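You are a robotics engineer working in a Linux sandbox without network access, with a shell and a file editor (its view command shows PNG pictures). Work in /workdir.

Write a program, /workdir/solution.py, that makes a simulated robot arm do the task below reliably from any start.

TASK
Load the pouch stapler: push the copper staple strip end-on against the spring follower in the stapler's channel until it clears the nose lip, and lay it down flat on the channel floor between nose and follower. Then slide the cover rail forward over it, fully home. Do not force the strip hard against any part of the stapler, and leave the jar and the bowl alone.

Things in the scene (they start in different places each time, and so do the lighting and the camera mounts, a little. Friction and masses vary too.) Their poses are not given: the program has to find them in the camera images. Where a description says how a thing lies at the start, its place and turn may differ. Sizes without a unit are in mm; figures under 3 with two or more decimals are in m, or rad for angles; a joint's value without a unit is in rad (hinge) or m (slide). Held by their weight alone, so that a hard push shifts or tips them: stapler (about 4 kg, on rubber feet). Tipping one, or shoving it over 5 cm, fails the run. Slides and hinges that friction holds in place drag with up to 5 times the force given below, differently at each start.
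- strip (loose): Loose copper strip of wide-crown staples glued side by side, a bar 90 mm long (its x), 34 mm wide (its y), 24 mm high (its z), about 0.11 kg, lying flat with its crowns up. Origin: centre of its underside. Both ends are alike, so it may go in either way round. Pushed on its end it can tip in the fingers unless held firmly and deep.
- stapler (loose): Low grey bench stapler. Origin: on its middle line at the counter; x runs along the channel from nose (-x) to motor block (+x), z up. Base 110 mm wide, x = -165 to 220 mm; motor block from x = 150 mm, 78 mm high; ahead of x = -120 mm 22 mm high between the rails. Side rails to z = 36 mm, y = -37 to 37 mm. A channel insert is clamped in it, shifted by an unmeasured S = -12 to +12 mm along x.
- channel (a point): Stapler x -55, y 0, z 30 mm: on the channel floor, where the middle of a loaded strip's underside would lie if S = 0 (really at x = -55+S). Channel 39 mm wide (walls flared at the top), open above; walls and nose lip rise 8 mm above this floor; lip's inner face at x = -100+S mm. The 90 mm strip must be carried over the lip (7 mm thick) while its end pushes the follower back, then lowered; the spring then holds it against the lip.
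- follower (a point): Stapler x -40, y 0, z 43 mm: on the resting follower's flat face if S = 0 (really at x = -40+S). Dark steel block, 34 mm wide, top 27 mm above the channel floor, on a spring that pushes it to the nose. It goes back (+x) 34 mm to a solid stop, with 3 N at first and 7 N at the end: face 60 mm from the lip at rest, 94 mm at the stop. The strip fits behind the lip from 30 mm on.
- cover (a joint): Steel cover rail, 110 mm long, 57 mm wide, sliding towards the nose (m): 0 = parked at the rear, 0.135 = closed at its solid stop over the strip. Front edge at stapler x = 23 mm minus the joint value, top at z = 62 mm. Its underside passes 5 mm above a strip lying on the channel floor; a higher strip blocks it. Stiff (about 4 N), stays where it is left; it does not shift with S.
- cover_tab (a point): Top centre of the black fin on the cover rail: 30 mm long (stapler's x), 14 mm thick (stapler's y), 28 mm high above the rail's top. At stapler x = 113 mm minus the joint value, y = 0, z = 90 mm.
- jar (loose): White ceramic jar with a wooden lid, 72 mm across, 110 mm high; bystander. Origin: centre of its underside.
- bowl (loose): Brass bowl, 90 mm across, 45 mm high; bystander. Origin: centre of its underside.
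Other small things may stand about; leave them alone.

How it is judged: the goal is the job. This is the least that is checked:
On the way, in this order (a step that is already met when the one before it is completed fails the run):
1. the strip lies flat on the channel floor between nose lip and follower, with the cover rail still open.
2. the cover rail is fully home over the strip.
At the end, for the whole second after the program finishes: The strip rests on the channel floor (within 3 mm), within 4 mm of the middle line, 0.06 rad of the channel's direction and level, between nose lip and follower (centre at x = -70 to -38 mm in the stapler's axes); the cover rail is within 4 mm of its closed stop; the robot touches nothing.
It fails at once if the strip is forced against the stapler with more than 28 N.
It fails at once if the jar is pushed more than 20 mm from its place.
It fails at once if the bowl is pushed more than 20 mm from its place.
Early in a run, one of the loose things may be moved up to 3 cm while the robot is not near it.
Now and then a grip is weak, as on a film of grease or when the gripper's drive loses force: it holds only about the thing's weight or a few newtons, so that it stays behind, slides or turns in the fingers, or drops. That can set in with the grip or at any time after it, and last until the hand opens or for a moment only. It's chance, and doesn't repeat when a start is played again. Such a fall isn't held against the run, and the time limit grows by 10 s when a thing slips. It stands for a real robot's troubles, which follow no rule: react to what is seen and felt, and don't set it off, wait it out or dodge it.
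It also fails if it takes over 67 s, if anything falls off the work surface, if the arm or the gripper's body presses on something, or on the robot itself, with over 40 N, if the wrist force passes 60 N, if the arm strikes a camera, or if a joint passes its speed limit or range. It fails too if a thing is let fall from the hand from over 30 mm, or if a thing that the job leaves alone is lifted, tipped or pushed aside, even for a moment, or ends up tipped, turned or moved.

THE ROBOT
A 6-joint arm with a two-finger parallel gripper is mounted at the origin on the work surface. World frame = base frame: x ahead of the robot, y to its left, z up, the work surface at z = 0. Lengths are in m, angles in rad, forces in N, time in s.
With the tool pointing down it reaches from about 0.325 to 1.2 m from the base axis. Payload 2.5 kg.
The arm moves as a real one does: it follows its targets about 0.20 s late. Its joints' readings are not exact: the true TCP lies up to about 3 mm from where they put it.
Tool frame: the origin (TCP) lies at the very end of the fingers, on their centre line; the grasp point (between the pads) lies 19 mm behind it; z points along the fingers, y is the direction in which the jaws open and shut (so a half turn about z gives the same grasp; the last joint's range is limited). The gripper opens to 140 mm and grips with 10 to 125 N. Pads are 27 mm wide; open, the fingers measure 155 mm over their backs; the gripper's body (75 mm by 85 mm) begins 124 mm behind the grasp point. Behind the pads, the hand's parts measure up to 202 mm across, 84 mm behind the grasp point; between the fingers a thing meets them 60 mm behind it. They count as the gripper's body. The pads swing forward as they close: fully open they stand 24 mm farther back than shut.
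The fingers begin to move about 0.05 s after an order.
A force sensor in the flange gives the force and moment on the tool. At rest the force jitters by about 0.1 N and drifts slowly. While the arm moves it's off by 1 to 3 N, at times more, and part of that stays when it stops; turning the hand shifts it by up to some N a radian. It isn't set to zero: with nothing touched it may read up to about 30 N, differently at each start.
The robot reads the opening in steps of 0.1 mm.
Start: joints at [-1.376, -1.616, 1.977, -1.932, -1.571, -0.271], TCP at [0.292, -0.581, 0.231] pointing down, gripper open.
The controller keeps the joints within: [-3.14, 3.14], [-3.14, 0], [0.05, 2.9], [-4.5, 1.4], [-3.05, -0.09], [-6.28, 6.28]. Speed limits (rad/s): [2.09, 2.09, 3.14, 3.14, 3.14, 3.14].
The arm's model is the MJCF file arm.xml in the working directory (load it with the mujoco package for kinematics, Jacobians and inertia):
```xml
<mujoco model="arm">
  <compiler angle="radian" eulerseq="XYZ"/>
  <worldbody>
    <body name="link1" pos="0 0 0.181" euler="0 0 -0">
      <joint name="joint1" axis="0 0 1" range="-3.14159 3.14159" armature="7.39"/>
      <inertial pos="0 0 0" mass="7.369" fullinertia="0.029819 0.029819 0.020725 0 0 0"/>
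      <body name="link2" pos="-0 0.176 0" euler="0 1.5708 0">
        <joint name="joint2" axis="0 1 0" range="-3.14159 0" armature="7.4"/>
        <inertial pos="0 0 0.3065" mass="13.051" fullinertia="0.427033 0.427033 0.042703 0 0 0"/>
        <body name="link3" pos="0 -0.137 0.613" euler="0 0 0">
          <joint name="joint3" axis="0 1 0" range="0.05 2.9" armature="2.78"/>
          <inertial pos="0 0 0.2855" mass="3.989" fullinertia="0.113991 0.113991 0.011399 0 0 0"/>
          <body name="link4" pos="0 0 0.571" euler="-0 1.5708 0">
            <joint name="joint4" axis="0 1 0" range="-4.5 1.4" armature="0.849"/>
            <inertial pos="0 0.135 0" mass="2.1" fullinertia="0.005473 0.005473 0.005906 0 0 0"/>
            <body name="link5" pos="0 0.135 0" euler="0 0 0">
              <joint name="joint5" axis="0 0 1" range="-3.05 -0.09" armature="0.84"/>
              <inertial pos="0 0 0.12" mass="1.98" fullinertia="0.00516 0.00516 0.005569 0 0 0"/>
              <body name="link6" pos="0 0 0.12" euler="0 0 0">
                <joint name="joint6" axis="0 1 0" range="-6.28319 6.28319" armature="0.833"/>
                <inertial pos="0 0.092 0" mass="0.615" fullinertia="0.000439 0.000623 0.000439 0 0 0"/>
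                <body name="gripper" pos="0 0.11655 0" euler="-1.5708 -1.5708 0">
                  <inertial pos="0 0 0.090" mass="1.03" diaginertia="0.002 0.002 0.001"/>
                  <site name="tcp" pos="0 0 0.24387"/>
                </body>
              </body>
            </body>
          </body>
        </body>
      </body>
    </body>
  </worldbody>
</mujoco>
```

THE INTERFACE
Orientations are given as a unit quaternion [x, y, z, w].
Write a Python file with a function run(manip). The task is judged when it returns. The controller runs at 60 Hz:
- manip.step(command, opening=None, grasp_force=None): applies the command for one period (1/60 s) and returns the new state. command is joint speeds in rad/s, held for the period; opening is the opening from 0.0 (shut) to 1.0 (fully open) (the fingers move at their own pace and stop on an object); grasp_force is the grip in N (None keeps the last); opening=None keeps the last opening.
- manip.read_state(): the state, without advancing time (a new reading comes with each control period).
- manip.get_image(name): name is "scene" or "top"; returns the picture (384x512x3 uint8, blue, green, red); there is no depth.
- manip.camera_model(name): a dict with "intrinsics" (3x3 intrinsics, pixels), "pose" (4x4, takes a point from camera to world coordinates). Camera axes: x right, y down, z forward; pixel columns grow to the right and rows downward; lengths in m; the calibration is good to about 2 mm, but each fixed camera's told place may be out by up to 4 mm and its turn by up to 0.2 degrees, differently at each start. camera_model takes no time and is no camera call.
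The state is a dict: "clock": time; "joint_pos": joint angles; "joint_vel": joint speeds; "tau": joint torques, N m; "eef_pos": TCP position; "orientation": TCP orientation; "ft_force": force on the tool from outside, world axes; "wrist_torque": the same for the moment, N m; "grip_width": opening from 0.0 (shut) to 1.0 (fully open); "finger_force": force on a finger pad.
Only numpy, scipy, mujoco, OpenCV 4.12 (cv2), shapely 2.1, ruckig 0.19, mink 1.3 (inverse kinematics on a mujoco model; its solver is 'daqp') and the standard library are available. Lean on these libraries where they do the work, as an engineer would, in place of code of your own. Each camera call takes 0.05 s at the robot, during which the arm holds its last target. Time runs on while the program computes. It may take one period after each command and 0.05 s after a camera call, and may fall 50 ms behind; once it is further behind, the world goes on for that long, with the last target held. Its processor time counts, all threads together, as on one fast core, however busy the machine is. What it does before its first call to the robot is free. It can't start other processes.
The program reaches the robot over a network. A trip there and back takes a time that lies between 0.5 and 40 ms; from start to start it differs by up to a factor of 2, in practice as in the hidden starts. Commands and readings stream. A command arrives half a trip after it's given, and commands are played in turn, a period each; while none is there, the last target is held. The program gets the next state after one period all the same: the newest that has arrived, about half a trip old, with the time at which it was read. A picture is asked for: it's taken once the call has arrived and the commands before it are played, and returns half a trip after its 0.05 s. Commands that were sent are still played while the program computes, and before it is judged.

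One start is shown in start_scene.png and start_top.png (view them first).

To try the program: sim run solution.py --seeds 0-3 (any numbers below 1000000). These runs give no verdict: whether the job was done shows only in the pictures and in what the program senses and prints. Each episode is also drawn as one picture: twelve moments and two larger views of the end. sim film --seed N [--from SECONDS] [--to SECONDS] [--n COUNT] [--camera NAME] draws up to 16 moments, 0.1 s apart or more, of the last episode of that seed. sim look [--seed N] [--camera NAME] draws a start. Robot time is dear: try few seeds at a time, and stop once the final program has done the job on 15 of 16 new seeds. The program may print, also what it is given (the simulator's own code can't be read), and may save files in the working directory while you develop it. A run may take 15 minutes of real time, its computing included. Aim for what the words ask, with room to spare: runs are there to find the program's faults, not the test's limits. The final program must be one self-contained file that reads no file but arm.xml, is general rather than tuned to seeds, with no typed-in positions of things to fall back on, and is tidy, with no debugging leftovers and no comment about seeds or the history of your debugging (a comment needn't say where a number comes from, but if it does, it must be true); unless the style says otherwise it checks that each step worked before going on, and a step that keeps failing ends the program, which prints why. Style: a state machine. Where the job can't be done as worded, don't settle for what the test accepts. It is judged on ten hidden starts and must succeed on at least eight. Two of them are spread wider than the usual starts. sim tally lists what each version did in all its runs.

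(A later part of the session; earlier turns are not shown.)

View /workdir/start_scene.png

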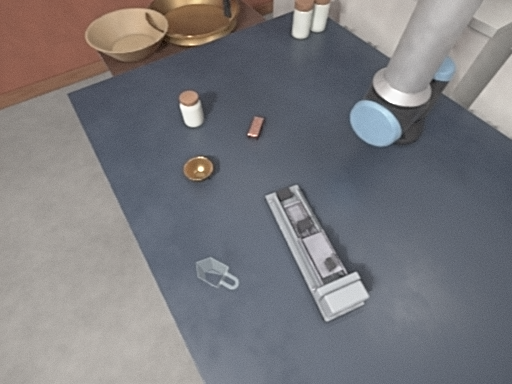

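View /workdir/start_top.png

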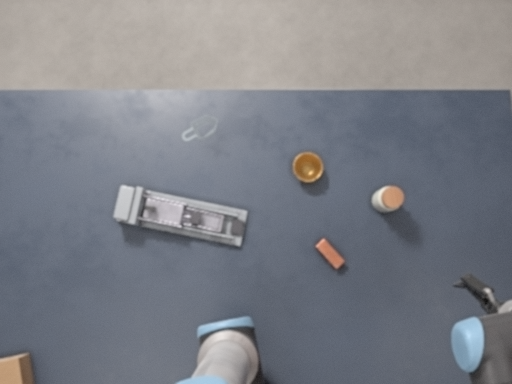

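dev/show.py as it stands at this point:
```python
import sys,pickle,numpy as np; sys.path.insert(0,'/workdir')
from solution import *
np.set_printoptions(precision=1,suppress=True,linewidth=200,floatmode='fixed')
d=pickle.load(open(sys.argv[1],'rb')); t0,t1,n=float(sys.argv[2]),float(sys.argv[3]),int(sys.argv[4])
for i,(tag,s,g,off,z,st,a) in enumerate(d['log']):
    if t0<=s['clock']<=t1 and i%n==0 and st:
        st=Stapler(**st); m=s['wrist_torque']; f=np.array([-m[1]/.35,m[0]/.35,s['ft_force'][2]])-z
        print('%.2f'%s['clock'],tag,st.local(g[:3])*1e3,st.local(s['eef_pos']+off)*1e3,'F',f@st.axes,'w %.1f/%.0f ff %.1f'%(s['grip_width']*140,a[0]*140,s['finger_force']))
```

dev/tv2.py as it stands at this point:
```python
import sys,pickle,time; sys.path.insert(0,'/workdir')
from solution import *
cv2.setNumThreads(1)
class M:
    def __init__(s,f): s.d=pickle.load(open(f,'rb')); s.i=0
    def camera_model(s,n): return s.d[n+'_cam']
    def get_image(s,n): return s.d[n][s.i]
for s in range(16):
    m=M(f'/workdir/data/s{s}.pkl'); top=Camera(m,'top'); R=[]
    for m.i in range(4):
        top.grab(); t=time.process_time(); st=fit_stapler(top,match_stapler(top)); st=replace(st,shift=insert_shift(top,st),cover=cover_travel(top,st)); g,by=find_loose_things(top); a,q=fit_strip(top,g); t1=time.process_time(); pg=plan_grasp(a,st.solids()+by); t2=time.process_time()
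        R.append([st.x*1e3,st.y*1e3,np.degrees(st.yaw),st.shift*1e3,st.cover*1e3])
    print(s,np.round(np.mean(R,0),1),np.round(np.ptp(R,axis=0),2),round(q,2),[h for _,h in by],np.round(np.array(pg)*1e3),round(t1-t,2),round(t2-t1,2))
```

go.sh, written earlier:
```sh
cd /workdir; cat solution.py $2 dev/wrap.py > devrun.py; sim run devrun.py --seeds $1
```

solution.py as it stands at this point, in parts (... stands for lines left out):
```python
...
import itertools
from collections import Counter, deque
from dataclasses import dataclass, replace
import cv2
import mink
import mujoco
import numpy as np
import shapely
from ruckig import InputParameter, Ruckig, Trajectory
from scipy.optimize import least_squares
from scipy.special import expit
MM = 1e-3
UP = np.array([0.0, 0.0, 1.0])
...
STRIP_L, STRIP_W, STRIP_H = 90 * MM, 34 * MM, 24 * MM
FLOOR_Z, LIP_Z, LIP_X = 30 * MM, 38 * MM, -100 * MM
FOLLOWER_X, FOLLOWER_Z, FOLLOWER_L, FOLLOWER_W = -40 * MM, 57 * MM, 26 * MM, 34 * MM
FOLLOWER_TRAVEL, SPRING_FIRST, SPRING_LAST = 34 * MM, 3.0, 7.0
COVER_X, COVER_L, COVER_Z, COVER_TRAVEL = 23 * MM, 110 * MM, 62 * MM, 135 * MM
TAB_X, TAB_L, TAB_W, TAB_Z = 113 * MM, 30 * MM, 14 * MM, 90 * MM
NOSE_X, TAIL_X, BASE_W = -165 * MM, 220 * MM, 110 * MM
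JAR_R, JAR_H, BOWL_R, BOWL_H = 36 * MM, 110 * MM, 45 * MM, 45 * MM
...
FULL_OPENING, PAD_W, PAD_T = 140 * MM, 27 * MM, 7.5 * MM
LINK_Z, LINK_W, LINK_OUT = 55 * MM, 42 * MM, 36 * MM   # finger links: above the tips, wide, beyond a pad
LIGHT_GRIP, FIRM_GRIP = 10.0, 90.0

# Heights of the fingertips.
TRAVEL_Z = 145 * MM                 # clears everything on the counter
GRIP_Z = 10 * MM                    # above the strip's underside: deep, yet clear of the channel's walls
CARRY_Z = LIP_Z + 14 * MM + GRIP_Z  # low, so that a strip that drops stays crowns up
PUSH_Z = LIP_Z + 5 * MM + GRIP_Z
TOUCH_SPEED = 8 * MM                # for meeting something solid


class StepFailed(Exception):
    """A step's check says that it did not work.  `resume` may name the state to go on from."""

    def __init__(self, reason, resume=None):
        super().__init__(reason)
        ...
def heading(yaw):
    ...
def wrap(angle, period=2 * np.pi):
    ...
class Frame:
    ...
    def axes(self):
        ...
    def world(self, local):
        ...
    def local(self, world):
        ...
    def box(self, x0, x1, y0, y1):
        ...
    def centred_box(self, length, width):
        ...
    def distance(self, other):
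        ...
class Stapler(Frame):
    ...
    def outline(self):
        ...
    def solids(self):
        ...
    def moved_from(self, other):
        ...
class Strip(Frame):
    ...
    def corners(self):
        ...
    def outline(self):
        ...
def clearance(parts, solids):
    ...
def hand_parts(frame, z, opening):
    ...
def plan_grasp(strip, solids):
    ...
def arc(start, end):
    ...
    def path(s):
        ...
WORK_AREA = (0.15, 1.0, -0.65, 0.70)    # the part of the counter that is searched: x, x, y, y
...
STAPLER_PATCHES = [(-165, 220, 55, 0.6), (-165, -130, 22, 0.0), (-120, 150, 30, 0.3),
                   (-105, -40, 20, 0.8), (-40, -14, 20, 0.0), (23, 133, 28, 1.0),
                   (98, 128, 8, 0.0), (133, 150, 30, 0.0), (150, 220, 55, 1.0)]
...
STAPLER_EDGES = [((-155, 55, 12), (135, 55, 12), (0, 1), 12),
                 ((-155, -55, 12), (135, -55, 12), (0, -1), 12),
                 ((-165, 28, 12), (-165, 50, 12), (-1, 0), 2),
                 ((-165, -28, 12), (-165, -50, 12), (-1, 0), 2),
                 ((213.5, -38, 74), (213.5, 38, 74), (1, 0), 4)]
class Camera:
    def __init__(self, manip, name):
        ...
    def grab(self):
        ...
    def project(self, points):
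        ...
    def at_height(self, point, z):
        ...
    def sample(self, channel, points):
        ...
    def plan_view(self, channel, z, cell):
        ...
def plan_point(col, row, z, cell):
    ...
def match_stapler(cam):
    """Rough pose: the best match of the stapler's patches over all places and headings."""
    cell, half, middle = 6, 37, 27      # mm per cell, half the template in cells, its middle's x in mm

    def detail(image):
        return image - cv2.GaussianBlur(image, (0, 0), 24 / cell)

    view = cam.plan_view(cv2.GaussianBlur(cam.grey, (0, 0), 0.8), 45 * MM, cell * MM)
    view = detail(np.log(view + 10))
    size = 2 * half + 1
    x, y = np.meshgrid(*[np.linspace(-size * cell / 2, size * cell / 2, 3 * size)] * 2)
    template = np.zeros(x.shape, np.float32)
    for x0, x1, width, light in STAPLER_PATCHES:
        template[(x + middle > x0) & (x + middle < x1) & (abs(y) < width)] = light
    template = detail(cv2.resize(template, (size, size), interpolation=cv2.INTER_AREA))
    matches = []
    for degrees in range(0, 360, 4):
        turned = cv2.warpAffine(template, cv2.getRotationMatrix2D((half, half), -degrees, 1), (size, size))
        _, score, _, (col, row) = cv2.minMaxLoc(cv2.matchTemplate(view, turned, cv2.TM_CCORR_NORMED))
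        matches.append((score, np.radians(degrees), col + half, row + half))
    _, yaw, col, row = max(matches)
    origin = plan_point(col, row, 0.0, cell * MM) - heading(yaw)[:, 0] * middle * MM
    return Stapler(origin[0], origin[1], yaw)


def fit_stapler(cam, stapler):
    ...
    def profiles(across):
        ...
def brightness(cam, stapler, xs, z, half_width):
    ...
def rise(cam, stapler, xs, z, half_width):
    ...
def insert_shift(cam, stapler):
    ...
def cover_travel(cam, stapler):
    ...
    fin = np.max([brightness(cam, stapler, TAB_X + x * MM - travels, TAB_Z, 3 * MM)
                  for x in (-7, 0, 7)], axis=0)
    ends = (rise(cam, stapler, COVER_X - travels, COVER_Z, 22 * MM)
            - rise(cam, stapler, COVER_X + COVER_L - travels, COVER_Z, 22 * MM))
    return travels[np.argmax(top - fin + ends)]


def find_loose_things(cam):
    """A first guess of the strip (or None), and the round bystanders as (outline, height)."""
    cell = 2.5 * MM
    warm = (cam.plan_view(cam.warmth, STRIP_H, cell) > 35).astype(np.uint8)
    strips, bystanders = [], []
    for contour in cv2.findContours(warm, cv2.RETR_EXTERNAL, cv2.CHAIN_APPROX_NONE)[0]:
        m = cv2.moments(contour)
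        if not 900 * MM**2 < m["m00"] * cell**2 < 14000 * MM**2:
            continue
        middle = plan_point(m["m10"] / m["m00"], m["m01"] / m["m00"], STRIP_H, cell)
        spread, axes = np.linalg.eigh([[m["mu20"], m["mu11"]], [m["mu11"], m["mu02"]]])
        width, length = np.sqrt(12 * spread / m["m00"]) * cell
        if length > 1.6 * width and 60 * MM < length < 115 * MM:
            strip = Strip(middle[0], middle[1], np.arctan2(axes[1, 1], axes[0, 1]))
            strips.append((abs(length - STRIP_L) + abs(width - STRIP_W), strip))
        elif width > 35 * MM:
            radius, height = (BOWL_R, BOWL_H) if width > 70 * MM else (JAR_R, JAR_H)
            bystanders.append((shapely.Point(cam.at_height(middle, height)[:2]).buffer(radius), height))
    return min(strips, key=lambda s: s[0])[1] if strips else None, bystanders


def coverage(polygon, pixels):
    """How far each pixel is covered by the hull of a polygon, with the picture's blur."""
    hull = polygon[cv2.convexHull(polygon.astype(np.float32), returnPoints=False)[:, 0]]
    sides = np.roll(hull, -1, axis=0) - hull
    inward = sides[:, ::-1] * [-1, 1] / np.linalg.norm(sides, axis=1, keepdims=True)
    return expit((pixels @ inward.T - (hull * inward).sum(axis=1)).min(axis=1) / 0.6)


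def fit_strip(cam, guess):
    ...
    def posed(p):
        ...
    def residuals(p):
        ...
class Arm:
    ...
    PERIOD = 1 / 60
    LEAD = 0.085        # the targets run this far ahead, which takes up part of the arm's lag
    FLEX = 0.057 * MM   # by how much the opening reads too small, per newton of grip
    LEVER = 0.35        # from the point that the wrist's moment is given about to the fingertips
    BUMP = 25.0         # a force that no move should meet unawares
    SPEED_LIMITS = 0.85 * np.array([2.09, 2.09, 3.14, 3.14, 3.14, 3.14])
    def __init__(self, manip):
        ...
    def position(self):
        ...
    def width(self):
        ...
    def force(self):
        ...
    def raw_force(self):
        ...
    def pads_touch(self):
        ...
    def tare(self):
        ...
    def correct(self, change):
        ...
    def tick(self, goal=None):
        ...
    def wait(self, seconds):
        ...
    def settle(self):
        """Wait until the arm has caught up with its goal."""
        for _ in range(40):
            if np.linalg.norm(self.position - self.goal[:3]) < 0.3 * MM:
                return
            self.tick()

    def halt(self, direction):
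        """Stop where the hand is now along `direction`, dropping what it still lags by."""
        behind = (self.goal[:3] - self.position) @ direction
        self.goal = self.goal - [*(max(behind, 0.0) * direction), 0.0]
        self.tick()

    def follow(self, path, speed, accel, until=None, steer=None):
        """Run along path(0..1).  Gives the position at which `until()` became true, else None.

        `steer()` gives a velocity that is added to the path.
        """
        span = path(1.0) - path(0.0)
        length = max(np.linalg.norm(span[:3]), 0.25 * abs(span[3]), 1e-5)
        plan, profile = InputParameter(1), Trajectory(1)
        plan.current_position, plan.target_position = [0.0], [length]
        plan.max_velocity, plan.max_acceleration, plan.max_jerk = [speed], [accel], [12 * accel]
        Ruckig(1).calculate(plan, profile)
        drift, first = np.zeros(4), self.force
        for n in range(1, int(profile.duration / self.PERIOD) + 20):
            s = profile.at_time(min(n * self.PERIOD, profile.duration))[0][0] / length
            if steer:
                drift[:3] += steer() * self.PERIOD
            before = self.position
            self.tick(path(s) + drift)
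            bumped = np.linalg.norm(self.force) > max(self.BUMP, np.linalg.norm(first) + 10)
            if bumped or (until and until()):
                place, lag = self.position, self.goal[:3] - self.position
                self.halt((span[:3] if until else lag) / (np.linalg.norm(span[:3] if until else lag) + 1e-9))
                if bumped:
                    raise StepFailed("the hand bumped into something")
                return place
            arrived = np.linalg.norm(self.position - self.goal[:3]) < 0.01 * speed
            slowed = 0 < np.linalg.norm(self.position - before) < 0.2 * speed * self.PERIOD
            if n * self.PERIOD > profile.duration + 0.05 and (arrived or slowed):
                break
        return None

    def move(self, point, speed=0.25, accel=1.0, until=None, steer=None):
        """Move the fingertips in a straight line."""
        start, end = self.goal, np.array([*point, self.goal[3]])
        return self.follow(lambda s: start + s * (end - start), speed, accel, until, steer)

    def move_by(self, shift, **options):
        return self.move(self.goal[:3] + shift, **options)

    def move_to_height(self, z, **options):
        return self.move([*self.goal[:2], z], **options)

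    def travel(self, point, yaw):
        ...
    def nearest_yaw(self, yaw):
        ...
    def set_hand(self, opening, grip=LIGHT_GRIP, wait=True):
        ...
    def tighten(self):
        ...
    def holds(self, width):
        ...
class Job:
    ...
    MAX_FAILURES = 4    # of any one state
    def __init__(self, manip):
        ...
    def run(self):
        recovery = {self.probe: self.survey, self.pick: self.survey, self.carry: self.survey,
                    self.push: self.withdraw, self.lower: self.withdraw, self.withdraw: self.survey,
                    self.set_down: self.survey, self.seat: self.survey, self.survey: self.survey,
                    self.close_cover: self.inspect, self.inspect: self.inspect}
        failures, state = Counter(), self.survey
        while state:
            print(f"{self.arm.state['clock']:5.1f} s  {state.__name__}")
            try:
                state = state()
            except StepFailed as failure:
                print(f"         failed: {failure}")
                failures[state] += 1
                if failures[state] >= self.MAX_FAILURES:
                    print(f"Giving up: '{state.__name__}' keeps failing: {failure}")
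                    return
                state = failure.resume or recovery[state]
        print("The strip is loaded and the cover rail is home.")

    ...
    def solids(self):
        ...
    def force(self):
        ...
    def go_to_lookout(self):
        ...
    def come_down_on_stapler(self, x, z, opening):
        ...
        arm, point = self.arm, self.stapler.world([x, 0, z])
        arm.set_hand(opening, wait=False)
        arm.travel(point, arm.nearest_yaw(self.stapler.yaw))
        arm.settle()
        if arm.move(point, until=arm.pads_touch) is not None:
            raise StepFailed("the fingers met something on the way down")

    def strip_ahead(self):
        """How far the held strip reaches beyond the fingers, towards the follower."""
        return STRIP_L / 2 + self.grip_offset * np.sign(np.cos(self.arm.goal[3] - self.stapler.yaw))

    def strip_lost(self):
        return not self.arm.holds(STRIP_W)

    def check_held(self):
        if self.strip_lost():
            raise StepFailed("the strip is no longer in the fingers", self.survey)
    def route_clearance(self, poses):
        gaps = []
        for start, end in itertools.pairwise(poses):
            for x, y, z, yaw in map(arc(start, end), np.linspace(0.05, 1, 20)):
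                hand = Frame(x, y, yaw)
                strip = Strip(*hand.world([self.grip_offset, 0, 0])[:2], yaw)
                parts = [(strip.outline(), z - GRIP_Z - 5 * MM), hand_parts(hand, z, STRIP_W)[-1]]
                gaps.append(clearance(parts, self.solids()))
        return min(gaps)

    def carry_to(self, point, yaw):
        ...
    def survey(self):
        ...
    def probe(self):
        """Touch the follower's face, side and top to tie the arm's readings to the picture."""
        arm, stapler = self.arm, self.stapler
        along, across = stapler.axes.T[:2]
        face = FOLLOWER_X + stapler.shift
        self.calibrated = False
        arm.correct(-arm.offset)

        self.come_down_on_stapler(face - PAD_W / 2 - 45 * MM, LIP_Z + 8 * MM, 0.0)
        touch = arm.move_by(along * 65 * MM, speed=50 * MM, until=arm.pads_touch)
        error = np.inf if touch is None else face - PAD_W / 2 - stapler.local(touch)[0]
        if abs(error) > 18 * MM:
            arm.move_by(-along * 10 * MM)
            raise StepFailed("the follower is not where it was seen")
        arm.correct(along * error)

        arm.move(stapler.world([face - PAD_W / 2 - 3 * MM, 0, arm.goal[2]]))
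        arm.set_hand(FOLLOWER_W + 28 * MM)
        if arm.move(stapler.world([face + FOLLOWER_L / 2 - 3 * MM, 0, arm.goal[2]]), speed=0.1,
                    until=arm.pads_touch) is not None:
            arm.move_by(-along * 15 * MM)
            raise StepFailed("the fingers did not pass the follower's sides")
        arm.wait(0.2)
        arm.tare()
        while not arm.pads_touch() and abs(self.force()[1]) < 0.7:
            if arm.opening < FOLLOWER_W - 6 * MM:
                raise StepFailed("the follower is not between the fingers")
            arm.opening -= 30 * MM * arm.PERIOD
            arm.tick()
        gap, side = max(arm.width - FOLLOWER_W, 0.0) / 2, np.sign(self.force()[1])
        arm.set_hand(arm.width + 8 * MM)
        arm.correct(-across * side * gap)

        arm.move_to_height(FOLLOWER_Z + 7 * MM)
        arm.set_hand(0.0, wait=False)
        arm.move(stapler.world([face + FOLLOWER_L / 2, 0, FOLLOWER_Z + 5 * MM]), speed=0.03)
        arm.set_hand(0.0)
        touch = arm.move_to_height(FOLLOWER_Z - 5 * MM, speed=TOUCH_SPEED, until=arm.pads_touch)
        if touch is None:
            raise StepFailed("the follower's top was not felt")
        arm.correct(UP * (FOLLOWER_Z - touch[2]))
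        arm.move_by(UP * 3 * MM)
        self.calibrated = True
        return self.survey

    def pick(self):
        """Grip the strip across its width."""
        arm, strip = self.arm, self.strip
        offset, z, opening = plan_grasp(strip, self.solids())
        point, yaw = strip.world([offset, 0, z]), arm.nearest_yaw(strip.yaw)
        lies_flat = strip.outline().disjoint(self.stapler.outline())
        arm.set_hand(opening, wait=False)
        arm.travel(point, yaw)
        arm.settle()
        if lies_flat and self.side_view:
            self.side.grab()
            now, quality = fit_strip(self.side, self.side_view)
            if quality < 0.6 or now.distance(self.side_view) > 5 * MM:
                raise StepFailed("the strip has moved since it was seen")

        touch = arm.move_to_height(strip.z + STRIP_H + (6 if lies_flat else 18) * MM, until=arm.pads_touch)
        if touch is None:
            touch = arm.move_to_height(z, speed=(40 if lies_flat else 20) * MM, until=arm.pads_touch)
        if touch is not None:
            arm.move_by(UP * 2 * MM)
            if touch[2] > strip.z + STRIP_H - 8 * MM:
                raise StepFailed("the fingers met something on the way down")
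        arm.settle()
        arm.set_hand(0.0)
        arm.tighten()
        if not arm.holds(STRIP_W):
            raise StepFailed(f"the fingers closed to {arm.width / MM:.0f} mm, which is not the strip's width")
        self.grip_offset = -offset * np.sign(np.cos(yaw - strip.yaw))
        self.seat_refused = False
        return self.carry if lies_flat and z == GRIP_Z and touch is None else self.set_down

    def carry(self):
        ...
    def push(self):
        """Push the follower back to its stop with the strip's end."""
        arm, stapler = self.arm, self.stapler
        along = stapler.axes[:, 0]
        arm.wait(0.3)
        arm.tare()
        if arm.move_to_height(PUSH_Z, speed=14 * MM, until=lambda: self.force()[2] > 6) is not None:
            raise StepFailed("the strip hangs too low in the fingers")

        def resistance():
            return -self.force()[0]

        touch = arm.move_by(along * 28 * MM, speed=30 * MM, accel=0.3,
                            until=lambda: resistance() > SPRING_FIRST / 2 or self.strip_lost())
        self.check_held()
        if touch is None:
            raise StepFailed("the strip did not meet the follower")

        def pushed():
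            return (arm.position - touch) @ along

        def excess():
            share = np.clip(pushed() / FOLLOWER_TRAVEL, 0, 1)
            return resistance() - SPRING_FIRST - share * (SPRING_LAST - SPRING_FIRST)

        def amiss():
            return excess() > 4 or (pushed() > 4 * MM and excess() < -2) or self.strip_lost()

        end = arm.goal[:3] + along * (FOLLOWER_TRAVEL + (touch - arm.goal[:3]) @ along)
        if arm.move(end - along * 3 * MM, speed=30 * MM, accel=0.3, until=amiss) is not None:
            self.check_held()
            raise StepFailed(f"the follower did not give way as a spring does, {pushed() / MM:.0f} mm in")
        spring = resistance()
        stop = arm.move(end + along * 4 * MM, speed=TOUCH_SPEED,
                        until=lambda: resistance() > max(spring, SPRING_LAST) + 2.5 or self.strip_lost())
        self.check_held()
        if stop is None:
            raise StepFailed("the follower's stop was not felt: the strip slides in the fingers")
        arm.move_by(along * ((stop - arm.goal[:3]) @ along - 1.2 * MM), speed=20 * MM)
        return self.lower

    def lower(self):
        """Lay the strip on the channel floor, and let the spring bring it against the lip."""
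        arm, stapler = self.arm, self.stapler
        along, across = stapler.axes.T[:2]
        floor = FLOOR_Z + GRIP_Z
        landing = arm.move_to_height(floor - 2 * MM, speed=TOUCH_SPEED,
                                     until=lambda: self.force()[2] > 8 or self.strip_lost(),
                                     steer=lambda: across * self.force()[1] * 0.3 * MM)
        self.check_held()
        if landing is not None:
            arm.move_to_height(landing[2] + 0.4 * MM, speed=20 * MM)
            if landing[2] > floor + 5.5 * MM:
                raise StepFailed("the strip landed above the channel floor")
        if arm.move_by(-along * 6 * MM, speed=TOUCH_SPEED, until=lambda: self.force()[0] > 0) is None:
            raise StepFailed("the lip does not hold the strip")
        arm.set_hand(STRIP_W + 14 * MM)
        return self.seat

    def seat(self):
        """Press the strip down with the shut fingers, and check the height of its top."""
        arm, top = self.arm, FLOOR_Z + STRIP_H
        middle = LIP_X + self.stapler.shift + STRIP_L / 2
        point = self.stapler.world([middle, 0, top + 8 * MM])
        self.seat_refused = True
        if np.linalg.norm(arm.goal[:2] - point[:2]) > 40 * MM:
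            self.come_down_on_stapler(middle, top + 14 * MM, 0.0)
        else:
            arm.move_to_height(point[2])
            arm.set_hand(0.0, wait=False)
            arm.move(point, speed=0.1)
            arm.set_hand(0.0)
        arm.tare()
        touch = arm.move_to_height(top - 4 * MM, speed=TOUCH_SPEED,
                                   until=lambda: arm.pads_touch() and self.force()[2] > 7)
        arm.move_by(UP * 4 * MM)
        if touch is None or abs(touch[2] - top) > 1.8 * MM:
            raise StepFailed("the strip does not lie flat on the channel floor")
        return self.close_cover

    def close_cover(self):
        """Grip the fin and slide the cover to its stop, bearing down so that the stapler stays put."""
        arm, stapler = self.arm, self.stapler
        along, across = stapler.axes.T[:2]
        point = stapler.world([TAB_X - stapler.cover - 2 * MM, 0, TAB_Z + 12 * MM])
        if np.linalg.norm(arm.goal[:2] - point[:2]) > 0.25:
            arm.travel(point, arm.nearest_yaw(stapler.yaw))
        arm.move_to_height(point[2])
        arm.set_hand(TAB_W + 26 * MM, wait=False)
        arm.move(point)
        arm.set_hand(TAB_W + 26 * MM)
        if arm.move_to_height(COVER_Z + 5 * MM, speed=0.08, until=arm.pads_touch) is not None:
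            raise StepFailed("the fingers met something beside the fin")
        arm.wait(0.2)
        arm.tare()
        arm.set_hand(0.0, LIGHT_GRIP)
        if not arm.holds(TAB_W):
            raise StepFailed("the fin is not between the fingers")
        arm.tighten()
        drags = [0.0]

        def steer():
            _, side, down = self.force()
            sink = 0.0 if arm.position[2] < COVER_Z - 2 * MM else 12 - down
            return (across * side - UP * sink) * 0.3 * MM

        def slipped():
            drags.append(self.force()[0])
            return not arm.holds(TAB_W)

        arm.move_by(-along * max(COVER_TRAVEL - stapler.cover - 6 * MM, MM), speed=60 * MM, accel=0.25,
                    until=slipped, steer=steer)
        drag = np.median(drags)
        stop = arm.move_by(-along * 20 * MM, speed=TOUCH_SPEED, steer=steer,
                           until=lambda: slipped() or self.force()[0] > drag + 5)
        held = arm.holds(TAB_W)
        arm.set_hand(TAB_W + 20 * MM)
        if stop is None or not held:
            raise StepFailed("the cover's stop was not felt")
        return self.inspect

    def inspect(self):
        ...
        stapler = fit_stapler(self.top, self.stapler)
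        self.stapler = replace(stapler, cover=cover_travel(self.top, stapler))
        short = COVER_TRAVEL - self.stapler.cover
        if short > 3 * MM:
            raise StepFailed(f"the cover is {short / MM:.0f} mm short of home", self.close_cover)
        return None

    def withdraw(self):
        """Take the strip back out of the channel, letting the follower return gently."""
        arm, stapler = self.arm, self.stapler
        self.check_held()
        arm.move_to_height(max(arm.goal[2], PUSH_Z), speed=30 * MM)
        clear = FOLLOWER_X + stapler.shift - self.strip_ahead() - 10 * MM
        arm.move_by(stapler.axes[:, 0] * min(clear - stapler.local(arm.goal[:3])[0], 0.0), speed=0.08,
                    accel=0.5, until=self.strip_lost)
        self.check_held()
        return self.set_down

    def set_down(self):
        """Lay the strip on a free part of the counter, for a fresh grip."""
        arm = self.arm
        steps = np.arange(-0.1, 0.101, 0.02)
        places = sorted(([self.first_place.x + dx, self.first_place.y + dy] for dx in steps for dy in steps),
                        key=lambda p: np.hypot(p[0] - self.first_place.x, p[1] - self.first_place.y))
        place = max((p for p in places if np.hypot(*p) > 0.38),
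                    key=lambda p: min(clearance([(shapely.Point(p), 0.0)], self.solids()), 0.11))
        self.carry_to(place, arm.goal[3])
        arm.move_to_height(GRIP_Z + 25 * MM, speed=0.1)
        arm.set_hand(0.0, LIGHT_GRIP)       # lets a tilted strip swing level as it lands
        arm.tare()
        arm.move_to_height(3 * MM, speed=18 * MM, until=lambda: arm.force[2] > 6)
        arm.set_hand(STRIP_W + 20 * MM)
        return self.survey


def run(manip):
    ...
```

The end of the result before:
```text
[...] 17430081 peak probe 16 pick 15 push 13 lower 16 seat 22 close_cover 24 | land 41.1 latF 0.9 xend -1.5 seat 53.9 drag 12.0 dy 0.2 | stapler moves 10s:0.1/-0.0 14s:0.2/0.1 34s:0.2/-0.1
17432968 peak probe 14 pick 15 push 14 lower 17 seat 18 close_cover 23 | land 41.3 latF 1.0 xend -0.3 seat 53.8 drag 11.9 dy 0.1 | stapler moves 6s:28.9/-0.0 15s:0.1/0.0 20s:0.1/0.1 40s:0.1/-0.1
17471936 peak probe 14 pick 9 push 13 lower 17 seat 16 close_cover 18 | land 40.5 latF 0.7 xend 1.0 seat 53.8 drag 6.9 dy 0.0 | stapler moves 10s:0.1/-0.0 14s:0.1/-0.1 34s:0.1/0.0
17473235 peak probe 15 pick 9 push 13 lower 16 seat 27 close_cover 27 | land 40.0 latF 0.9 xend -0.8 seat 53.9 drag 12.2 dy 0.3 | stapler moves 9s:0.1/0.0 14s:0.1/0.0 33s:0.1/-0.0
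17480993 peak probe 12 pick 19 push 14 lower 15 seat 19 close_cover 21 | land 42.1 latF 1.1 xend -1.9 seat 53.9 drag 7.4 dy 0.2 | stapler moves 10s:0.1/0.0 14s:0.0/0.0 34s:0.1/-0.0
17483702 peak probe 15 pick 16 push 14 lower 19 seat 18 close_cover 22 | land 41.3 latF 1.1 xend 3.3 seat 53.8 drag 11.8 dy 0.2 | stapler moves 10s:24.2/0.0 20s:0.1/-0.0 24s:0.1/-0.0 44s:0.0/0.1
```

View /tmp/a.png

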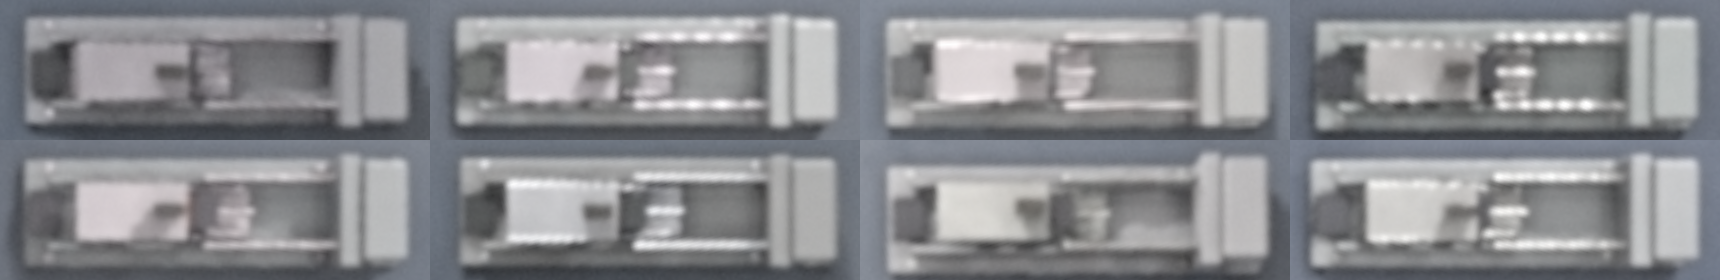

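```bash
cd /workdir; python dev/show.py logs/17473235.pkl 23.9 24.4 1; python dev/show.py logs/17429341.pkl 21.3 21.9 1; python - <<'E'
import pickle,numpy as np
d=pickle.load(open('logs/17483702.pkl','rb'))
for l in d['log'][::30][:40]: print('%.1f'%l[1]['clock'],l[0],np.round(l[3]*1e3,1),end='; ')
E
sim film --seed 7 --from 1 --to 10 --n 16 --camera top
```

```text
23.90 seat [-46.5  -0.0  54.9] [-46.5  -0.0  55.7] F [-0.0  0.0 -0.1] w 0.0/0 ff 0.0
23.92 seat [-46.5  -0.0  54.7] [-46.5   0.0  55.6] F [-0.0  0.0  0.1] w 0.0/0 ff 0.0
23.93 seat [-46.5  -0.0  54.6] [-46.5  -0.0  55.4] F [0.0 0.0 0.3] w 0.0/0 ff 0.0
23.95 seat [-46.5  -0.0  54.5] [-46.5  -0.0  55.3] F [-0.0  0.0  0.4] w 0.0/0 ff 0.0
23.97 seat [-46.5  -0.0  54.3] [-46.5   0.0  55.2] F [-0.0 -0.0  0.1] w 0.0/0 ff 0.0
23.98 seat [-46.5  -0.0  54.2] [-46.5   0.0  55.0] F [-0.0  0.0  0.1] w 0.0/0 ff 0.0
24.00 seat [-46.5  -0.0  54.1] [-46.5  -0.0  54.9] F [-0.1  0.1  1.3] w 0.0/0 ff 0.6
24.02 seat [-46.5  -0.0  53.9] [-46.5  -0.0  54.8] F [0.2 0.3 1.5] w 0.0/0 ff 0.7
24.03 seat [-46.5  -0.0  53.8] [-46.5  -0.0  54.7] F [0.3 0.3 1.7] w 0.0/0 ff 0.7
24.05 seat [-46.5  -0.0  53.7] [-46.5  -0.0  54.5] F [0.4 0.3 1.2] w 0.0/0 ff 0.7
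24.07 seat [-46.5  -0.0  53.5] [-46.5  -0.0  54.4] F [0.4 0.3 1.2] w 0.0/0 ff 0.7
24.08 seat [-46.5  -0.0  53.4] [-46.5  -0.0  54.3] F [1.0 0.4 2.1] w 0.0/0 ff 1.0
24.10 seat [-46.5  -0.0  53.3] [-46.5  -0.1  54.1] F [2.3 0.9 3.9] w 0.0/0 ff 2.0
24.12 seat [-46.5  -0.0  53.1] [-46.5  -0.1  54.0] F [ 3.7  2.9 11.8] w 0.0/0 ff 6.2
24.13 seat [-46.5  -0.0  54.0] [-46.5  -0.1  54.0] F [ 5.8  5.3 16.5] w 0.0/0 ff 8.3
24.15 seat [-46.5  -0.0  54.0] [-46.6  -0.2  53.9] F [ 7.5  7.1 21.0] w 0.0/0 ff 10.5
24.17 seat [-46.5  -0.0  54.1] [-46.6  -0.2  53.9] F [ 8.7  8.2 24.2] w 0.0/0 ff 12.2
24.18 seat [-46.5  -0.0  54.3] [-46.6  -0.3  53.9] F [ 8.8  8.2 23.1] w 0.0/0 ff 11.6
24.20 seat [-46.5  -0.0  54.6] [-46.6  -0.3  53.9] F [ 8.1  7.8 21.0] w 0.0/0 ff 10.6
24.22 seat [-46.5  -0.0  55.1] [-46.6  -0.3  54.0] F [ 6.9  6.7 17.4] w 0.0/0 ff 8.7
24.23 seat [-46.5  -0.0  55.7] [-46.5  -0.2  54.0] F [ 5.0  4.6 11.4] w 0.0/0 ff 5.9
24.25 seat [-46.5  -0.0  56.3] [-46.5  -0.2  54.1] F [2.7 1.9 3.5] w 0.0/0 ff 2.1
24.27 seat [-46.5  -0.0  56.8] [-46.5  -0.1  54.3] F [-0.1  0.1 -1.1] w 0.0/0 ff 0.0
24.28 seat [-46.5  -0.0  57.3] [-46.5  -0.0  54.5] F [-0.0  0.0 -0.7] w 0.0/0 ff 0.0
24.30 seat [-46.5  -0.0  57.7] [-46.4   0.0  54.9] F [-0.0  0.0 -0.6] w 0.0/0 ff 0.0
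24.32 seat [-46.5  -0.0  57.9] [-46.4   0.0  55.3] F [-0.0  0.1 -0.3] w 0.0/0 ff 0.0
24.33 seat [-46.5  -0.0  58.0] [-46.4   0.0  55.7] F [-0.0  0.0 -0.3] w 0.0/0 ff 0.0
24.35 seat [-46.5  -0.0  58.0] [-46.5   0.0  56.2] F [-0.0  0.0 -0.7] w 0.0/0 ff 0.0
24.37 seat [-46.5  -0.0  58.0] [-46.5   0.0  56.6] F [-0.1  0.1 -0.5] w 0.0/0 ff 0.0
24.38 seat [-46.5  -0.0  58.0] [-46.5  -0.0  57.0] F [-0.1  0.0 -0.5] w 0.0/0 ff 0.0
24.40 seat [-46.5  -0.0  58.0] [-46.5  -0.0  57.2] F [-0.1  0.0 -0.4] w 0.0/0 ff 0.0
21.31 lower [-50.9  -0.0  42.4] [-51.3  -0.0  43.2] F [-6.3  0.0  2.3] w 29.0/0 ff 88.4
21.32 lower [-50.9  -0.0  42.3] [-51.3  -0.0  43.1] F [-6.3  0.1  2.1] w 29.0/0 ff 88.4
21.34 lower [-50.9  -0.0  42.1] [-51.3  -0.0  43.0] F [-6.3  0.0  1.9] w 29.0/0 ff 88.4
21.36 lower [-50.9  -0.0  42.0] [-51.3  -0.0  42.8] F [-6.3  0.0  1.8] w 29.0/0 ff 88.4
21.38 lower [-50.9  -0.0  41.9] [-51.3  -0.0  42.7] F [-6.2  0.0  2.0] w 29.0/0 ff 88.4
21.39 lower [-50.9  -0.0  41.7] [-51.3  -0.0  42.6] F [-6.3  0.0  2.2] w 29.0/0 ff 88.4
21.41 lower [-50.9  -0.0  41.6] [-51.3  -0.0  42.4] F [-6.3  0.0  1.9] w 29.0/0 ff 88.4
21.43 lower [-50.9  -0.0  41.5] [-51.3  -0.0  42.3] F [-6.2  0.0  1.7] w 29.0/0 ff 88.4
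21.44 lower [-50.9  -0.0  41.3] [-51.3  -0.0  42.2] F [-6.2  0.0  2.1] w 29.0/0 ff 88.4
21.46 lower [-50.9  -0.0  41.2] [-51.3  -0.0  42.0] F [-6.2  0.0  1.9] w 29.0/0 ff 88.4
21.48 lower [-50.9  -0.0  41.1] [-51.3  -0.0  41.9] F [-6.2 -0.0  2.0] w 29.0/0 ff 88.4
21.49 lower [-50.9  -0.0  40.9] [-51.3  -0.0  41.8] F [-6.2 -0.0  2.1] w 29.0/0 ff 88.4
21.51 lower [-50.9  -0.0  40.8] [-51.3  -0.0  41.6] F [-6.2  0.0  1.9] w 29.0/0 ff 88.4
21.52 lower [-50.9  -0.0  40.7] [-51.3  -0.0  41.5] F [-6.2  0.0  1.9] w 29.0/0 ff 88.4
21.54 lower [-50.9  -0.0  40.5] [-51.3  -0.0  41.4] F [-6.2  0.1  1.7] w 29.0/0 ff 88.4
21.56 lower [-50.9  -0.0  40.4] [-51.3  -0.0  41.2] F [-6.3  0.0  2.2] w 29.0/0 ff 88.4
21.57 lower [-50.9  -0.0  40.3] [-51.3  -0.0  41.1] F [-6.2  0.0  2.2] w 29.0/0 ff 88.4
21.59 lower [-50.9  -0.0  40.1] [-51.3  -0.0  41.0] F [-6.2  0.1  2.6] w 29.0/0 ff 88.4
21.61 lower [-50.9  -0.0  40.0] [-51.3  -0.0  40.8] F [-6.2  0.0  2.1] w 29.0/0 ff 88.4
21.62 lower [-50.9  -0.0  39.9] [-51.3  -0.0  40.7] F [-6.4  0.3  3.3] w 29.0/0 ff 88.5
21.64 lower [-50.9  -0.0  39.7] [-51.3  -0.0  40.6] F [-6.8  2.4 10.2] w 29.0/0 ff 89.2
21.66 lower [-50.9  -0.0  40.6] [-51.3  -0.1  40.5] F [-7.0  4.0 14.1] w 29.0/0 ff 89.5
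21.68 lower [-50.9  -0.0  40.6] [-51.3  -0.2  40.5] F [-7.0  4.7 16.9] w 29.0/0 ff 89.7
21.69 lower [-50.9  -0.0  40.7] [-51.3  -0.3  40.5] F [-7.1  5.0 19.1] w 29.0/0 ff 89.9
21.71 lower [-50.9  -0.0  40.8] [-51.3  -0.4  40.5] F [-7.0  4.9 18.8] w 29.0/0 ff 90.0
21.73 lower [-50.9  -0.0  40.9] [-51.3  -0.5  40.5] F [-6.9  4.4 16.7] w 29.0/0 ff 89.8
21.74 lower [-50.9  -0.0  41.0] [-51.3  -0.5  40.5] F [-6.8  3.9 14.6] w 29.0/0 ff 89.5
21.76 lower [-50.9  -0.0  41.0] [-51.3  -0.5  40.6] F [-6.5  2.2 11.1] w 29.0/0 ff 89.2
21.77 lower [-50.9  -0.0  41.0] [-51.3  -0.5  40.6] F [-6.1  0.1  6.8] w 29.0/0 ff 88.8
21.79 lower [-50.9  -0.0  41.0] [-51.3  -0.4  40.7] F [-5.9 -0.7  4.5] w 29.0/0 ff 88.5
21.81 lower [-50.9  -0.0  41.0] [-51.3  -0.4  40.7] F [-5.8 -1.2  3.0] w 29.0/0 ff 88.4
21.82 lower [-50.9  -0.0  41.0] [-51.3  -0.3  40.7] F [-6.0 -1.4  1.9] w 29.0/0 ff 88.3
21.84 lower [-50.9  -0.0  41.0] [-51.3  -0.3  40.8] F [-6.0 -1.3  1.6] w 29.0/0 ff 88.3
21.86 lower [-51.0  -0.0  41.0] [-51.3  -0.2  40.8] F [-6.1 -1.3  1.0] w 29.0/0 ff 88.3
21.88 lower [-51.1  -0.0  41.0] [-51.3  -0.2  40.8] F [-6.1 -1.2  1.1] w 29.0/0 ff 88.3
21.89 lower [-51.2  -0.0  41.0] [-51.3  -0.2  40.8] F [-6.1 -1.2  1.0] w 29.0/0 ff 88.3
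0.0 survey [0. 0. 0.]; 0.6 probe [0. 0. 0.]; 1.1 probe [0. 0. 0.]; 1.6 probe [0. 0. 0.]; 2.1 probe [0. 0. 0.]; 2.6 probe [0. 0. 0.]; 3.1 probe [0. 0. 0.]; 3.6 probe [0. 0. 0.]; 4.1 probe [-0.6 -2.4  0. ]; 4.6 probe [-0.6 -2.4  0. ]; 5.1 probe [-0.6 -2.4  0. ]; 5.6 probe [-0.6 -2.4  0. ]; 6.1 probe [-0.6 -2.4  0. ]; 6.6 probe [-0.3 -2.5  0. ]; 7.1 probe [-0.3 -2.5  0. ]; 7.6 probe [-0.3 -2.5 -1.5]; 8.1 survey [-0.3 -2.5 -1.5]; 8.6 survey [-0.3 -2.5 -1.5]; 9.1 survey [-0.3 -2.5 -1.5]; 9.6 survey [-0.3 -2.5 -1.5]; 10.2 probe [0. 0. 0.]; 10.7 probe [0. 0. 0.]; 11.2 probe [0. 0. 0.]; 11.7 probe [0. 0. 0.]; 12.2 probe [0. 0. 0.]; 12.7 probe [0. 0. 0.]; 13.2 probe [0. 0. 0.]; 13.7 probe [-0.6 -2.4  0. ]; 14.2 probe [-0.6 -2.4  0. ]; 14.7 probe [-0.6 -2.4  0. ]; 15.2 probe [-0.6 -2.4  0. ]; 15.7 probe [-0.6 -2.4  0. ]; 16.2 probe [-0.4 -2.5  0. ]; 16.7 probe [-0.4 -2.5  0. ]; 17.2 probe [-0.4 -2.5  0. ]; 17.7 survey [-0.4 -2.5 -1.6]; 18.2 survey [-0.4 -2.5 -1.6]; 18.7 survey [-0.4 -2.5 -1.6]; 19.2 survey [-0.4 -2.5 -1.6]; 19.7 survey [-0.4 -2.5 -1.6]; picture: /workdir/pics/part_0_7.png
```

```bash
cd /workdir; python - <<'E'
s=open('solution.py').read()
def rep(a,b):
    global s
    assert s.count(a)==1,(s.count(a),a)
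    s=s.replace(a,b)
rep('''TOUCH_SPEED = 8 * MM                # for meeting something solid
''','''
# Contacts are stiff and the arm stops late, so the speed sets the force of a touch.
TOUCH_SPEED, PRESS_SPEED = 7 * MM, 4 * MM
''')
# vision
rep('''    view = detail(np.log(view + 10))
''','''    view = np.pad(detail(np.log(view + 10)), half // 2)
''')
rep("matches.append((score, np.radians(degrees), col + half, row + half))","matches.append((score, np.radians(degrees), col + half - half // 2, row + half - half // 2))")
a=s.index('def find_loose_things'); b=s.index('def coverage')
s=s[:a]+'''def warm_patches(view, cell, level):
    """Middle, length, width and heading of each thing-sized patch that is warmer than `level`."""
    for contour in cv2.findContours((view > level).astype(np.uint8), cv2.RETR_EXTERNAL, cv2.CHAIN_APPROX_NONE)[0]:
        m = cv2.moments(contour)
        if 900 * MM**2 < m["m00"] * cell**2 < 14000 * MM**2:
            spread, axes = np.linalg.eigh([[m["mu20"], m["mu11"]], [m["mu11"], m["mu02"]]])
            width, length = np.sqrt(12 * spread / m["m00"]) * cell
            middle = plan_point(m["m10"] / m["m00"], m["m01"] / m["m00"], STRIP_H, cell)
            yield middle, length, width, np.arctan2(axes[1, 1], axes[0, 1])


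def find_loose_things(cam):
    """A first guess of the strip (or None), and the round bystanders as (outline, height)."""
    cell = 2.5 * MM
    view = cam.plan_view(cam.warmth, STRIP_H, cell)
    for level in (35, 50, 65):      # a higher level parts things that touch in the picture
        strips, bystanders = [], []
        for middle, length, width, yaw in warm_patches(view, cell, level):
            if length > 1.6 * width and 60 * MM < length < 115 * MM and width < 50 * MM:
                strips.append((abs(length - STRIP_L) + abs(width - STRIP_W), Strip(*middle[:2], yaw)))
            elif width > 35 * MM:
                radius, height = (BOWL_R, BOWL_H) if width > 70 * MM else (JAR_R, JAR_H)
                bystanders.append((shapely.Point(cam.at_height(middle, height)[:2]).buffer(radius), height))
        if strips:
            return min(strips, key=lambda s: s[0])[1], bystanders
    return None, bystanders


'''+s[b:]
# arm
a=s.index('    def halt('); b=s.index('    def move_by(')
s=s[:a]+'''    def halt(self, direction):
        """Stop where the hand is now, dropping what it still lags by along `direction`."""
        unit = direction / (np.linalg.norm(direction) + 1e-9)
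        behind = max((self.goal[:3] - self.position) @ unit, 0.0)
        self.goal = self.goal - [*(behind * unit), 0.0]
        self.tick()

    def follow(self, path, speed, accel, until=None, steer=None, limit=BUMP):
        """Run along path(0..1).  Gives the position at which `until()` became true, else None.

        `steer()` gives a velocity that is added to the path's.  A force over `limit` fails the step.
        """
        span = path(1.0) - path(0.0)
        length = max(np.linalg.norm(span[:3]), 0.25 * abs(span[3]), 1e-5)
        plan, profile = InputParameter(1), Trajectory(1)
        plan.current_position, plan.target_position = [0.0], [length]
        plan.max_velocity, plan.max_acceleration, plan.max_jerk = [speed], [accel], [12 * accel]
        Ruckig(1).calculate(plan, profile)
        limit = max(limit, np.linalg.norm(self.force) + 10)     # the hand may always back out of a contact
        drift = np.zeros(4)
        for t in np.arange(self.PERIOD, profile.duration + 0.33, self.PERIOD):
            if steer:
                drift[:3] += steer() * self.PERIOD
            before = self.position
            self.tick(path(profile.at_time(min(t, profile.duration))[0][0] / length) + drift)
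            place = self.position
            if np.linalg.norm(self.force) > limit:
                self.halt(self.goal[:3] - place)
                raise StepFailed("the hand bumped into something")
            if until and until():
                self.halt(span[:3])
                return place
            arrived = np.linalg.norm(place - self.goal[:3]) < 0.01 * speed
            slowed = 0 < np.linalg.norm(place - before) < 0.2 * speed * self.PERIOD
            if t > profile.duration + 0.05 and (arrived or slowed):
                break
        return None

    def move(self, point, speed=0.25, accel=1.0, **options):
        """Move the fingertips in a straight line."""
        start, end = self.goal, np.array([*point, self.goal[3]])
        return self.follow(lambda s: start + s * (end - start), speed, accel, **options)

'''+s[b:]
rep('''        recovery = {self.probe: self.survey, self.pick: self.survey, self.carry: self.survey,
                    self.push: self.withdraw, self.lower: self.withdraw, self.withdraw: self.survey,
                    self.set_down: self.survey, self.seat: self.survey, self.survey: self.survey,
                    self.close_cover: self.inspect, self.inspect: self.inspect}
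''','''        recovery = {self.survey: self.survey, self.probe: self.survey, self.pick: self.survey,
                    self.carry: self.set_down, self.push: self.withdraw, self.lower: self.withdraw,
                    self.seat: self.survey, self.close_cover: self.inspect, self.inspect: self.inspect,
                    self.withdraw: self.set_down, self.set_down: self.set_down}
''')
rep('''    def strip_ahead(self):
        """How far the held strip reaches beyond the fingers, towards the follower."""
        return STRIP_L / 2 + self.grip_offset * np.sign(np.cos(self.arm.goal[3] - self.stapler.yaw))

''','')
rep("z - GRIP_Z - 5 * MM)","z - GRIP_Z - 8 * MM)")
rep('''        if not arm.holds(STRIP_W):
            raise StepFailed(f"the fingers closed to {arm.width / MM:.0f} mm, which is not the strip's width")
''','''        if not arm.holds(STRIP_W):
            raise StepFailed(f"the fingers closed to {arm.width / MM:.0f} mm, which is not the strip's width")
        if arm.state["finger_force"] < FIRM_GRIP / 2:
            raise StepFailed("the grip is too weak")
''')
rep("arm.move_to_height(PUSH_Z, speed=14 * MM, until=lambda: self.force()[2] > 6)","arm.move_to_height(PUSH_Z, speed=TOUCH_SPEED, until=lambda: self.force()[2] > 5)")
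rep("excess() < -2)","excess() < -1)")
rep('''        landing = arm.move_to_height(floor - 2 * MM, speed=TOUCH_SPEED,
                                     until=lambda: self.force()[2] > 8 or self.strip_lost(),''','''        landing = arm.move_to_height(floor - 2 * MM, speed=PRESS_SPEED,
                                     until=lambda: self.force()[2] > 7 or self.strip_lost(),''')
rep("self.stapler.world([middle, 0, top + 8 * MM])","self.stapler.world([middle, 0, top + 10 * MM])")
rep('''        arm.tare()
        touch = arm.move_to_height(top - 4 * MM, speed=TOUCH_SPEED,
                                   until=lambda: arm.pads_touch() and self.force()[2] > 7)
''','''        arm.tare()
        arm.move_to_height(top + 2 * MM, speed=1.5 * TOUCH_SPEED, until=arm.pads_touch)
        touch = arm.move_to_height(top - 3 * MM, speed=0.75 * PRESS_SPEED,
                                   until=lambda: arm.pads_touch() and self.force()[2] > 6)
''')
rep('''            _, side, down = self.force()
            sink = 0.0 if arm.position[2] < COVER_Z - 2 * MM else 12 - down
''','''            drag, side, down = self.force()
            sink = 0.0 if arm.position[2] < COVER_Z - 2 * MM else 4 + np.clip(drag, 6, 20) - down
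''')
rep('''until=slipped, steer=steer)''','''until=slipped, steer=steer, limit=45)''')
rep('''speed=TOUCH_SPEED, steer=steer,
''','''speed=TOUCH_SPEED, steer=steer, limit=45,
''')
a=s.index('    def withdraw('); b=s.index('    def set_down(')
s=s[:a]+'''    def withdraw(self):
        """Back out until the follower is at rest, and renew the grip while the lip bears the strip."""
        arm, along = self.arm, self.stapler.axes[:, 0]
        self.check_held()
        arm.move_to_height(max(arm.goal[2], PUSH_Z), speed=30 * MM)
        arm.move_by(-along * (FOLLOWER_TRAVEL + 4 * MM), speed=30 * MM, accel=0.3,
                    until=lambda: self.force()[0] > -0.7 or self.strip_lost())
        self.check_held()
        arm.move_to_height(LIP_Z + GRIP_Z - 2 * MM, speed=TOUCH_SPEED, until=lambda: self.force()[2] > 3)
        arm.set_hand(STRIP_W + 5 * MM)
        arm.move_to_height(LIP_Z + 6 * MM, speed=30 * MM)
        arm.set_hand(0.0)
        arm.tighten()
        self.check_held()
        return self.set_down

'''+s[b:]
open('solution.py','w').write(s)
E
python dev/tv2.py | cut -c1-150
cat > dev/hook_tmpl.py <<'E'

def _hook(j,r):
    mode=MODE; real=r.m.step; st={'on':False,'done':False,'n':0}
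    def local(): return j.stapler.local(j.arm.position)*1e3
    def trig():
        if mode=='drop_carry': return r.tag=='carry' and j.arm.goal[2]>.06 and np.hypot(j.arm.position[0]-j.strip.x,j.arm.position[1]-j.strip.y)>.12
        if mode=='drop_nose': return r.tag=='carry' and np.hypot(local()[0]+105-j.stapler.shift*1e3,local()[1])<45
        if mode in('weak_push','drop_push'): return r.tag=='push' and local()[0]>-75+j.stapler.shift*1e3
        if mode=='weak_lower': return r.tag=='lower' and local()[2]<51
        if mode=='weak_cover': return r.tag=='close_cover' and local()[2]<70 and 0<local()[0]<70
    class P:
        def step(s,c,o,g):
            if not st['done'] and not st['on'] and j.stapler and trig(): st['on']=True
            if st['on']:
                st['n']+=1
                if mode.startswith('drop'):
                    o=42/140
                    if st['n']>25: st['on']=False; st['done']=True
                elif o>0: st['on']=False; st['done']=True
                else: o=(WIDTH)/140; g=10
            return real(c,o,g)
        def __getattr__(s,k): return getattr(m,k)
    m=r.m; r.m=P()
E
mk(){ sed "s/MODE/'$1'/; s/WIDTH/$2/" dev/hook_tmpl.py > dev/h_$1.py; }; mk drop_carry 0; mk drop_nose 0; mk drop_push 0; mk weak_push 33.85; mk weak_lower 33.85; mk weak_cover 13.9
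bash dev/go.sh 10 dev/h_weak_push.py; bash dev/go.sh 11 dev/h_drop_nose.py
```

```text
0 [647.3 243.  114.8  -6.5   3. ] [0.11 0.09 0.03 0.   0.  ] 0.95 [0.045, 0.11] [ 0. 10. 66.] 0.12 0.0
1 [585.1  80.   63.8   5.    8.5] [0.02 0.03 0.02 0.   0.  ] 0.95 [0.045, 0.11] [ 0. 10. 66.] 0.13 0.01
2 [591.8  10.6  68.1   1.    6.4] [0.02 0.06 0.02 0.   0.5 ] 0.96 [0.045, 0.11] [ 0. 10. 66.] 0.13 0.01
3 [500.8 108.9  94.7 -10.5   3. ] [0.06 0.11 0.03 0.   0.  ] 0.95 [0.045, 0.11] [ 0. 10. 66.] 0.13 0.0
4 [452.3 152.4  78.4 -11.4   2. ] [0.07 0.07 0.03 0.5  0.  ] 0.96 [0.045, 0.11] [ 0. 10. 66.] 0.12 0.0
5 [476.5  75.4  67.2   1.    3.5] [0.03 0.03 0.02 0.   0.  ] 0.95 [0.045, 0.11] [ 0. 10. 66.] 0.12 0.0
6 [536.3 118.5  83.6   8.8   6.5] [0.05 0.06 0.04 0.5  0.  ] 0.96 [0.045, 0.11] [ 0. 10. 66.] 0.12 0.01
7 [535.8 217.5  75.4  -7.2   7.4] [0.03 0.08 0.02 0.5  0.5 ] 0.95 [0.045, 0.11] [ 0. 10. 66.] 0.12 0.01
8 [472.6  12.2 105.8   8.5   2.5] [0.04 0.05 0.05 0.   0.  ] 0.93 [0.045, 0.11] [ 0. 10. 66.] 0.12 0.0
9 [683.5 144.5 105.3   5.2   7. ] [0.08 0.02 0.04 0.5  0.  ] 0.95 [0.045, 0.11] [ 0. 10. 66.] 0.12 0.0
10 [501.   39.4  64.6 -11.    7.5] [0.04 0.07 0.03 0.   0.  ] 0.95 [0.045, 0.11] [ 0. 10. 66.] 0.12 0.0
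11 [516.2  68.9  70.9  -1.5   2. ] [0.1  0.09 0.02 0.   0.  ] 0.95 [0.045, 0.11] [ 0. 10. 66.] 0.12 0.0
12 [610.7  21.9  72.7  -4.    1.2] [0.05 0.03 0.03 0.   0.5 ] 0.95 [0.045, 0.11] [ 0. 10. 66.] 0.12 0.01
13 [573.6 172.6  77.4 -11.5   7.2] [0.03 0.04 0.02 0.   0.5 ] 0.95 [0.045, 0.11] [ 0. 10. 66.] 0.13 0.0
14 [5.143e+02 1.336e+02 6.560e+01 1.500e+00 2.000e-01] [0.03 0.1  0.02 0.   0.5 ] 0.95 [0.045, 0.11] [ 0. 10. 66.] 0.12 0.0
15 [537.1 102.7 110.    3.5   3.4] [0.03 0.08 0.02 0.   0.5 ] 0.95 [0.045, 0.11] [ 0. 10. 66.] 0.12 0.01
seed 10: stopped at 67.00 s: out of time (67.0 s, 0.1 s of it while the program computed)
  peaks (forces smoothed over 0.04 s; joint_speed as a share of its limit): {'wrist_N': 20.21, 'joint_speed': 0.72}
  printed:
    0.0 s survey | 0.1 s probe | 7.7 s survey | 9.7 s probe | 17.2 s survey | 19.3 s pick off [ 0.4 -1.3 -1.3] S -1.5 cov 2.0 | 23.0 s carry | 25.8 s push | failed: the follower's stop was not felt: the strip slides in the fingers | 30.9 s withdraw | 34.3 s set_down | 39.7 s survey | 41.6 s pick off [ 0.4 -1.3 -1.3] S -1.5 cov 2.0 | 45.3 s carry | 47.4 s push | 52.3 s lower | 56.3 s seat | 59.1 s close_cover | 66.3 s inspect
    logs/17795947.pkl
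seed 10 drawn, picture: /workdir/pics/film_28_10.png
1 run
seed 11: ran (45.14 s, 0.07 s of it while the program computed)
  peaks (forces smoothed over 0.04 s; joint_speed as a share of its limit): {'wrist_N': 24.21, 'joint_speed': 0.74}
  printed:
    0.0 s survey | 0.1 s probe | 7.6 s survey | 9.6 s pick off [-3.7 3.3 -1.2] S -11.0 cov 7.5 | 13.1 s carry | failed: the strip is no longer in the fingers | 15.5 s survey | 17.4 s pick off [-3.7 3.3 -1.2] S -11.0 cov 7.5 | 21.1 s carry | 23.0 s push | 27.8 s lower | 31.9 s seat | 34.7 s close_cover | 41.7 s inspect | The strip is loaded and the cover rail is home. cover 137.0
    logs/17851947.pkl
seed 11 drawn, picture: /workdir/pics/film_29_11.png
1 run
```

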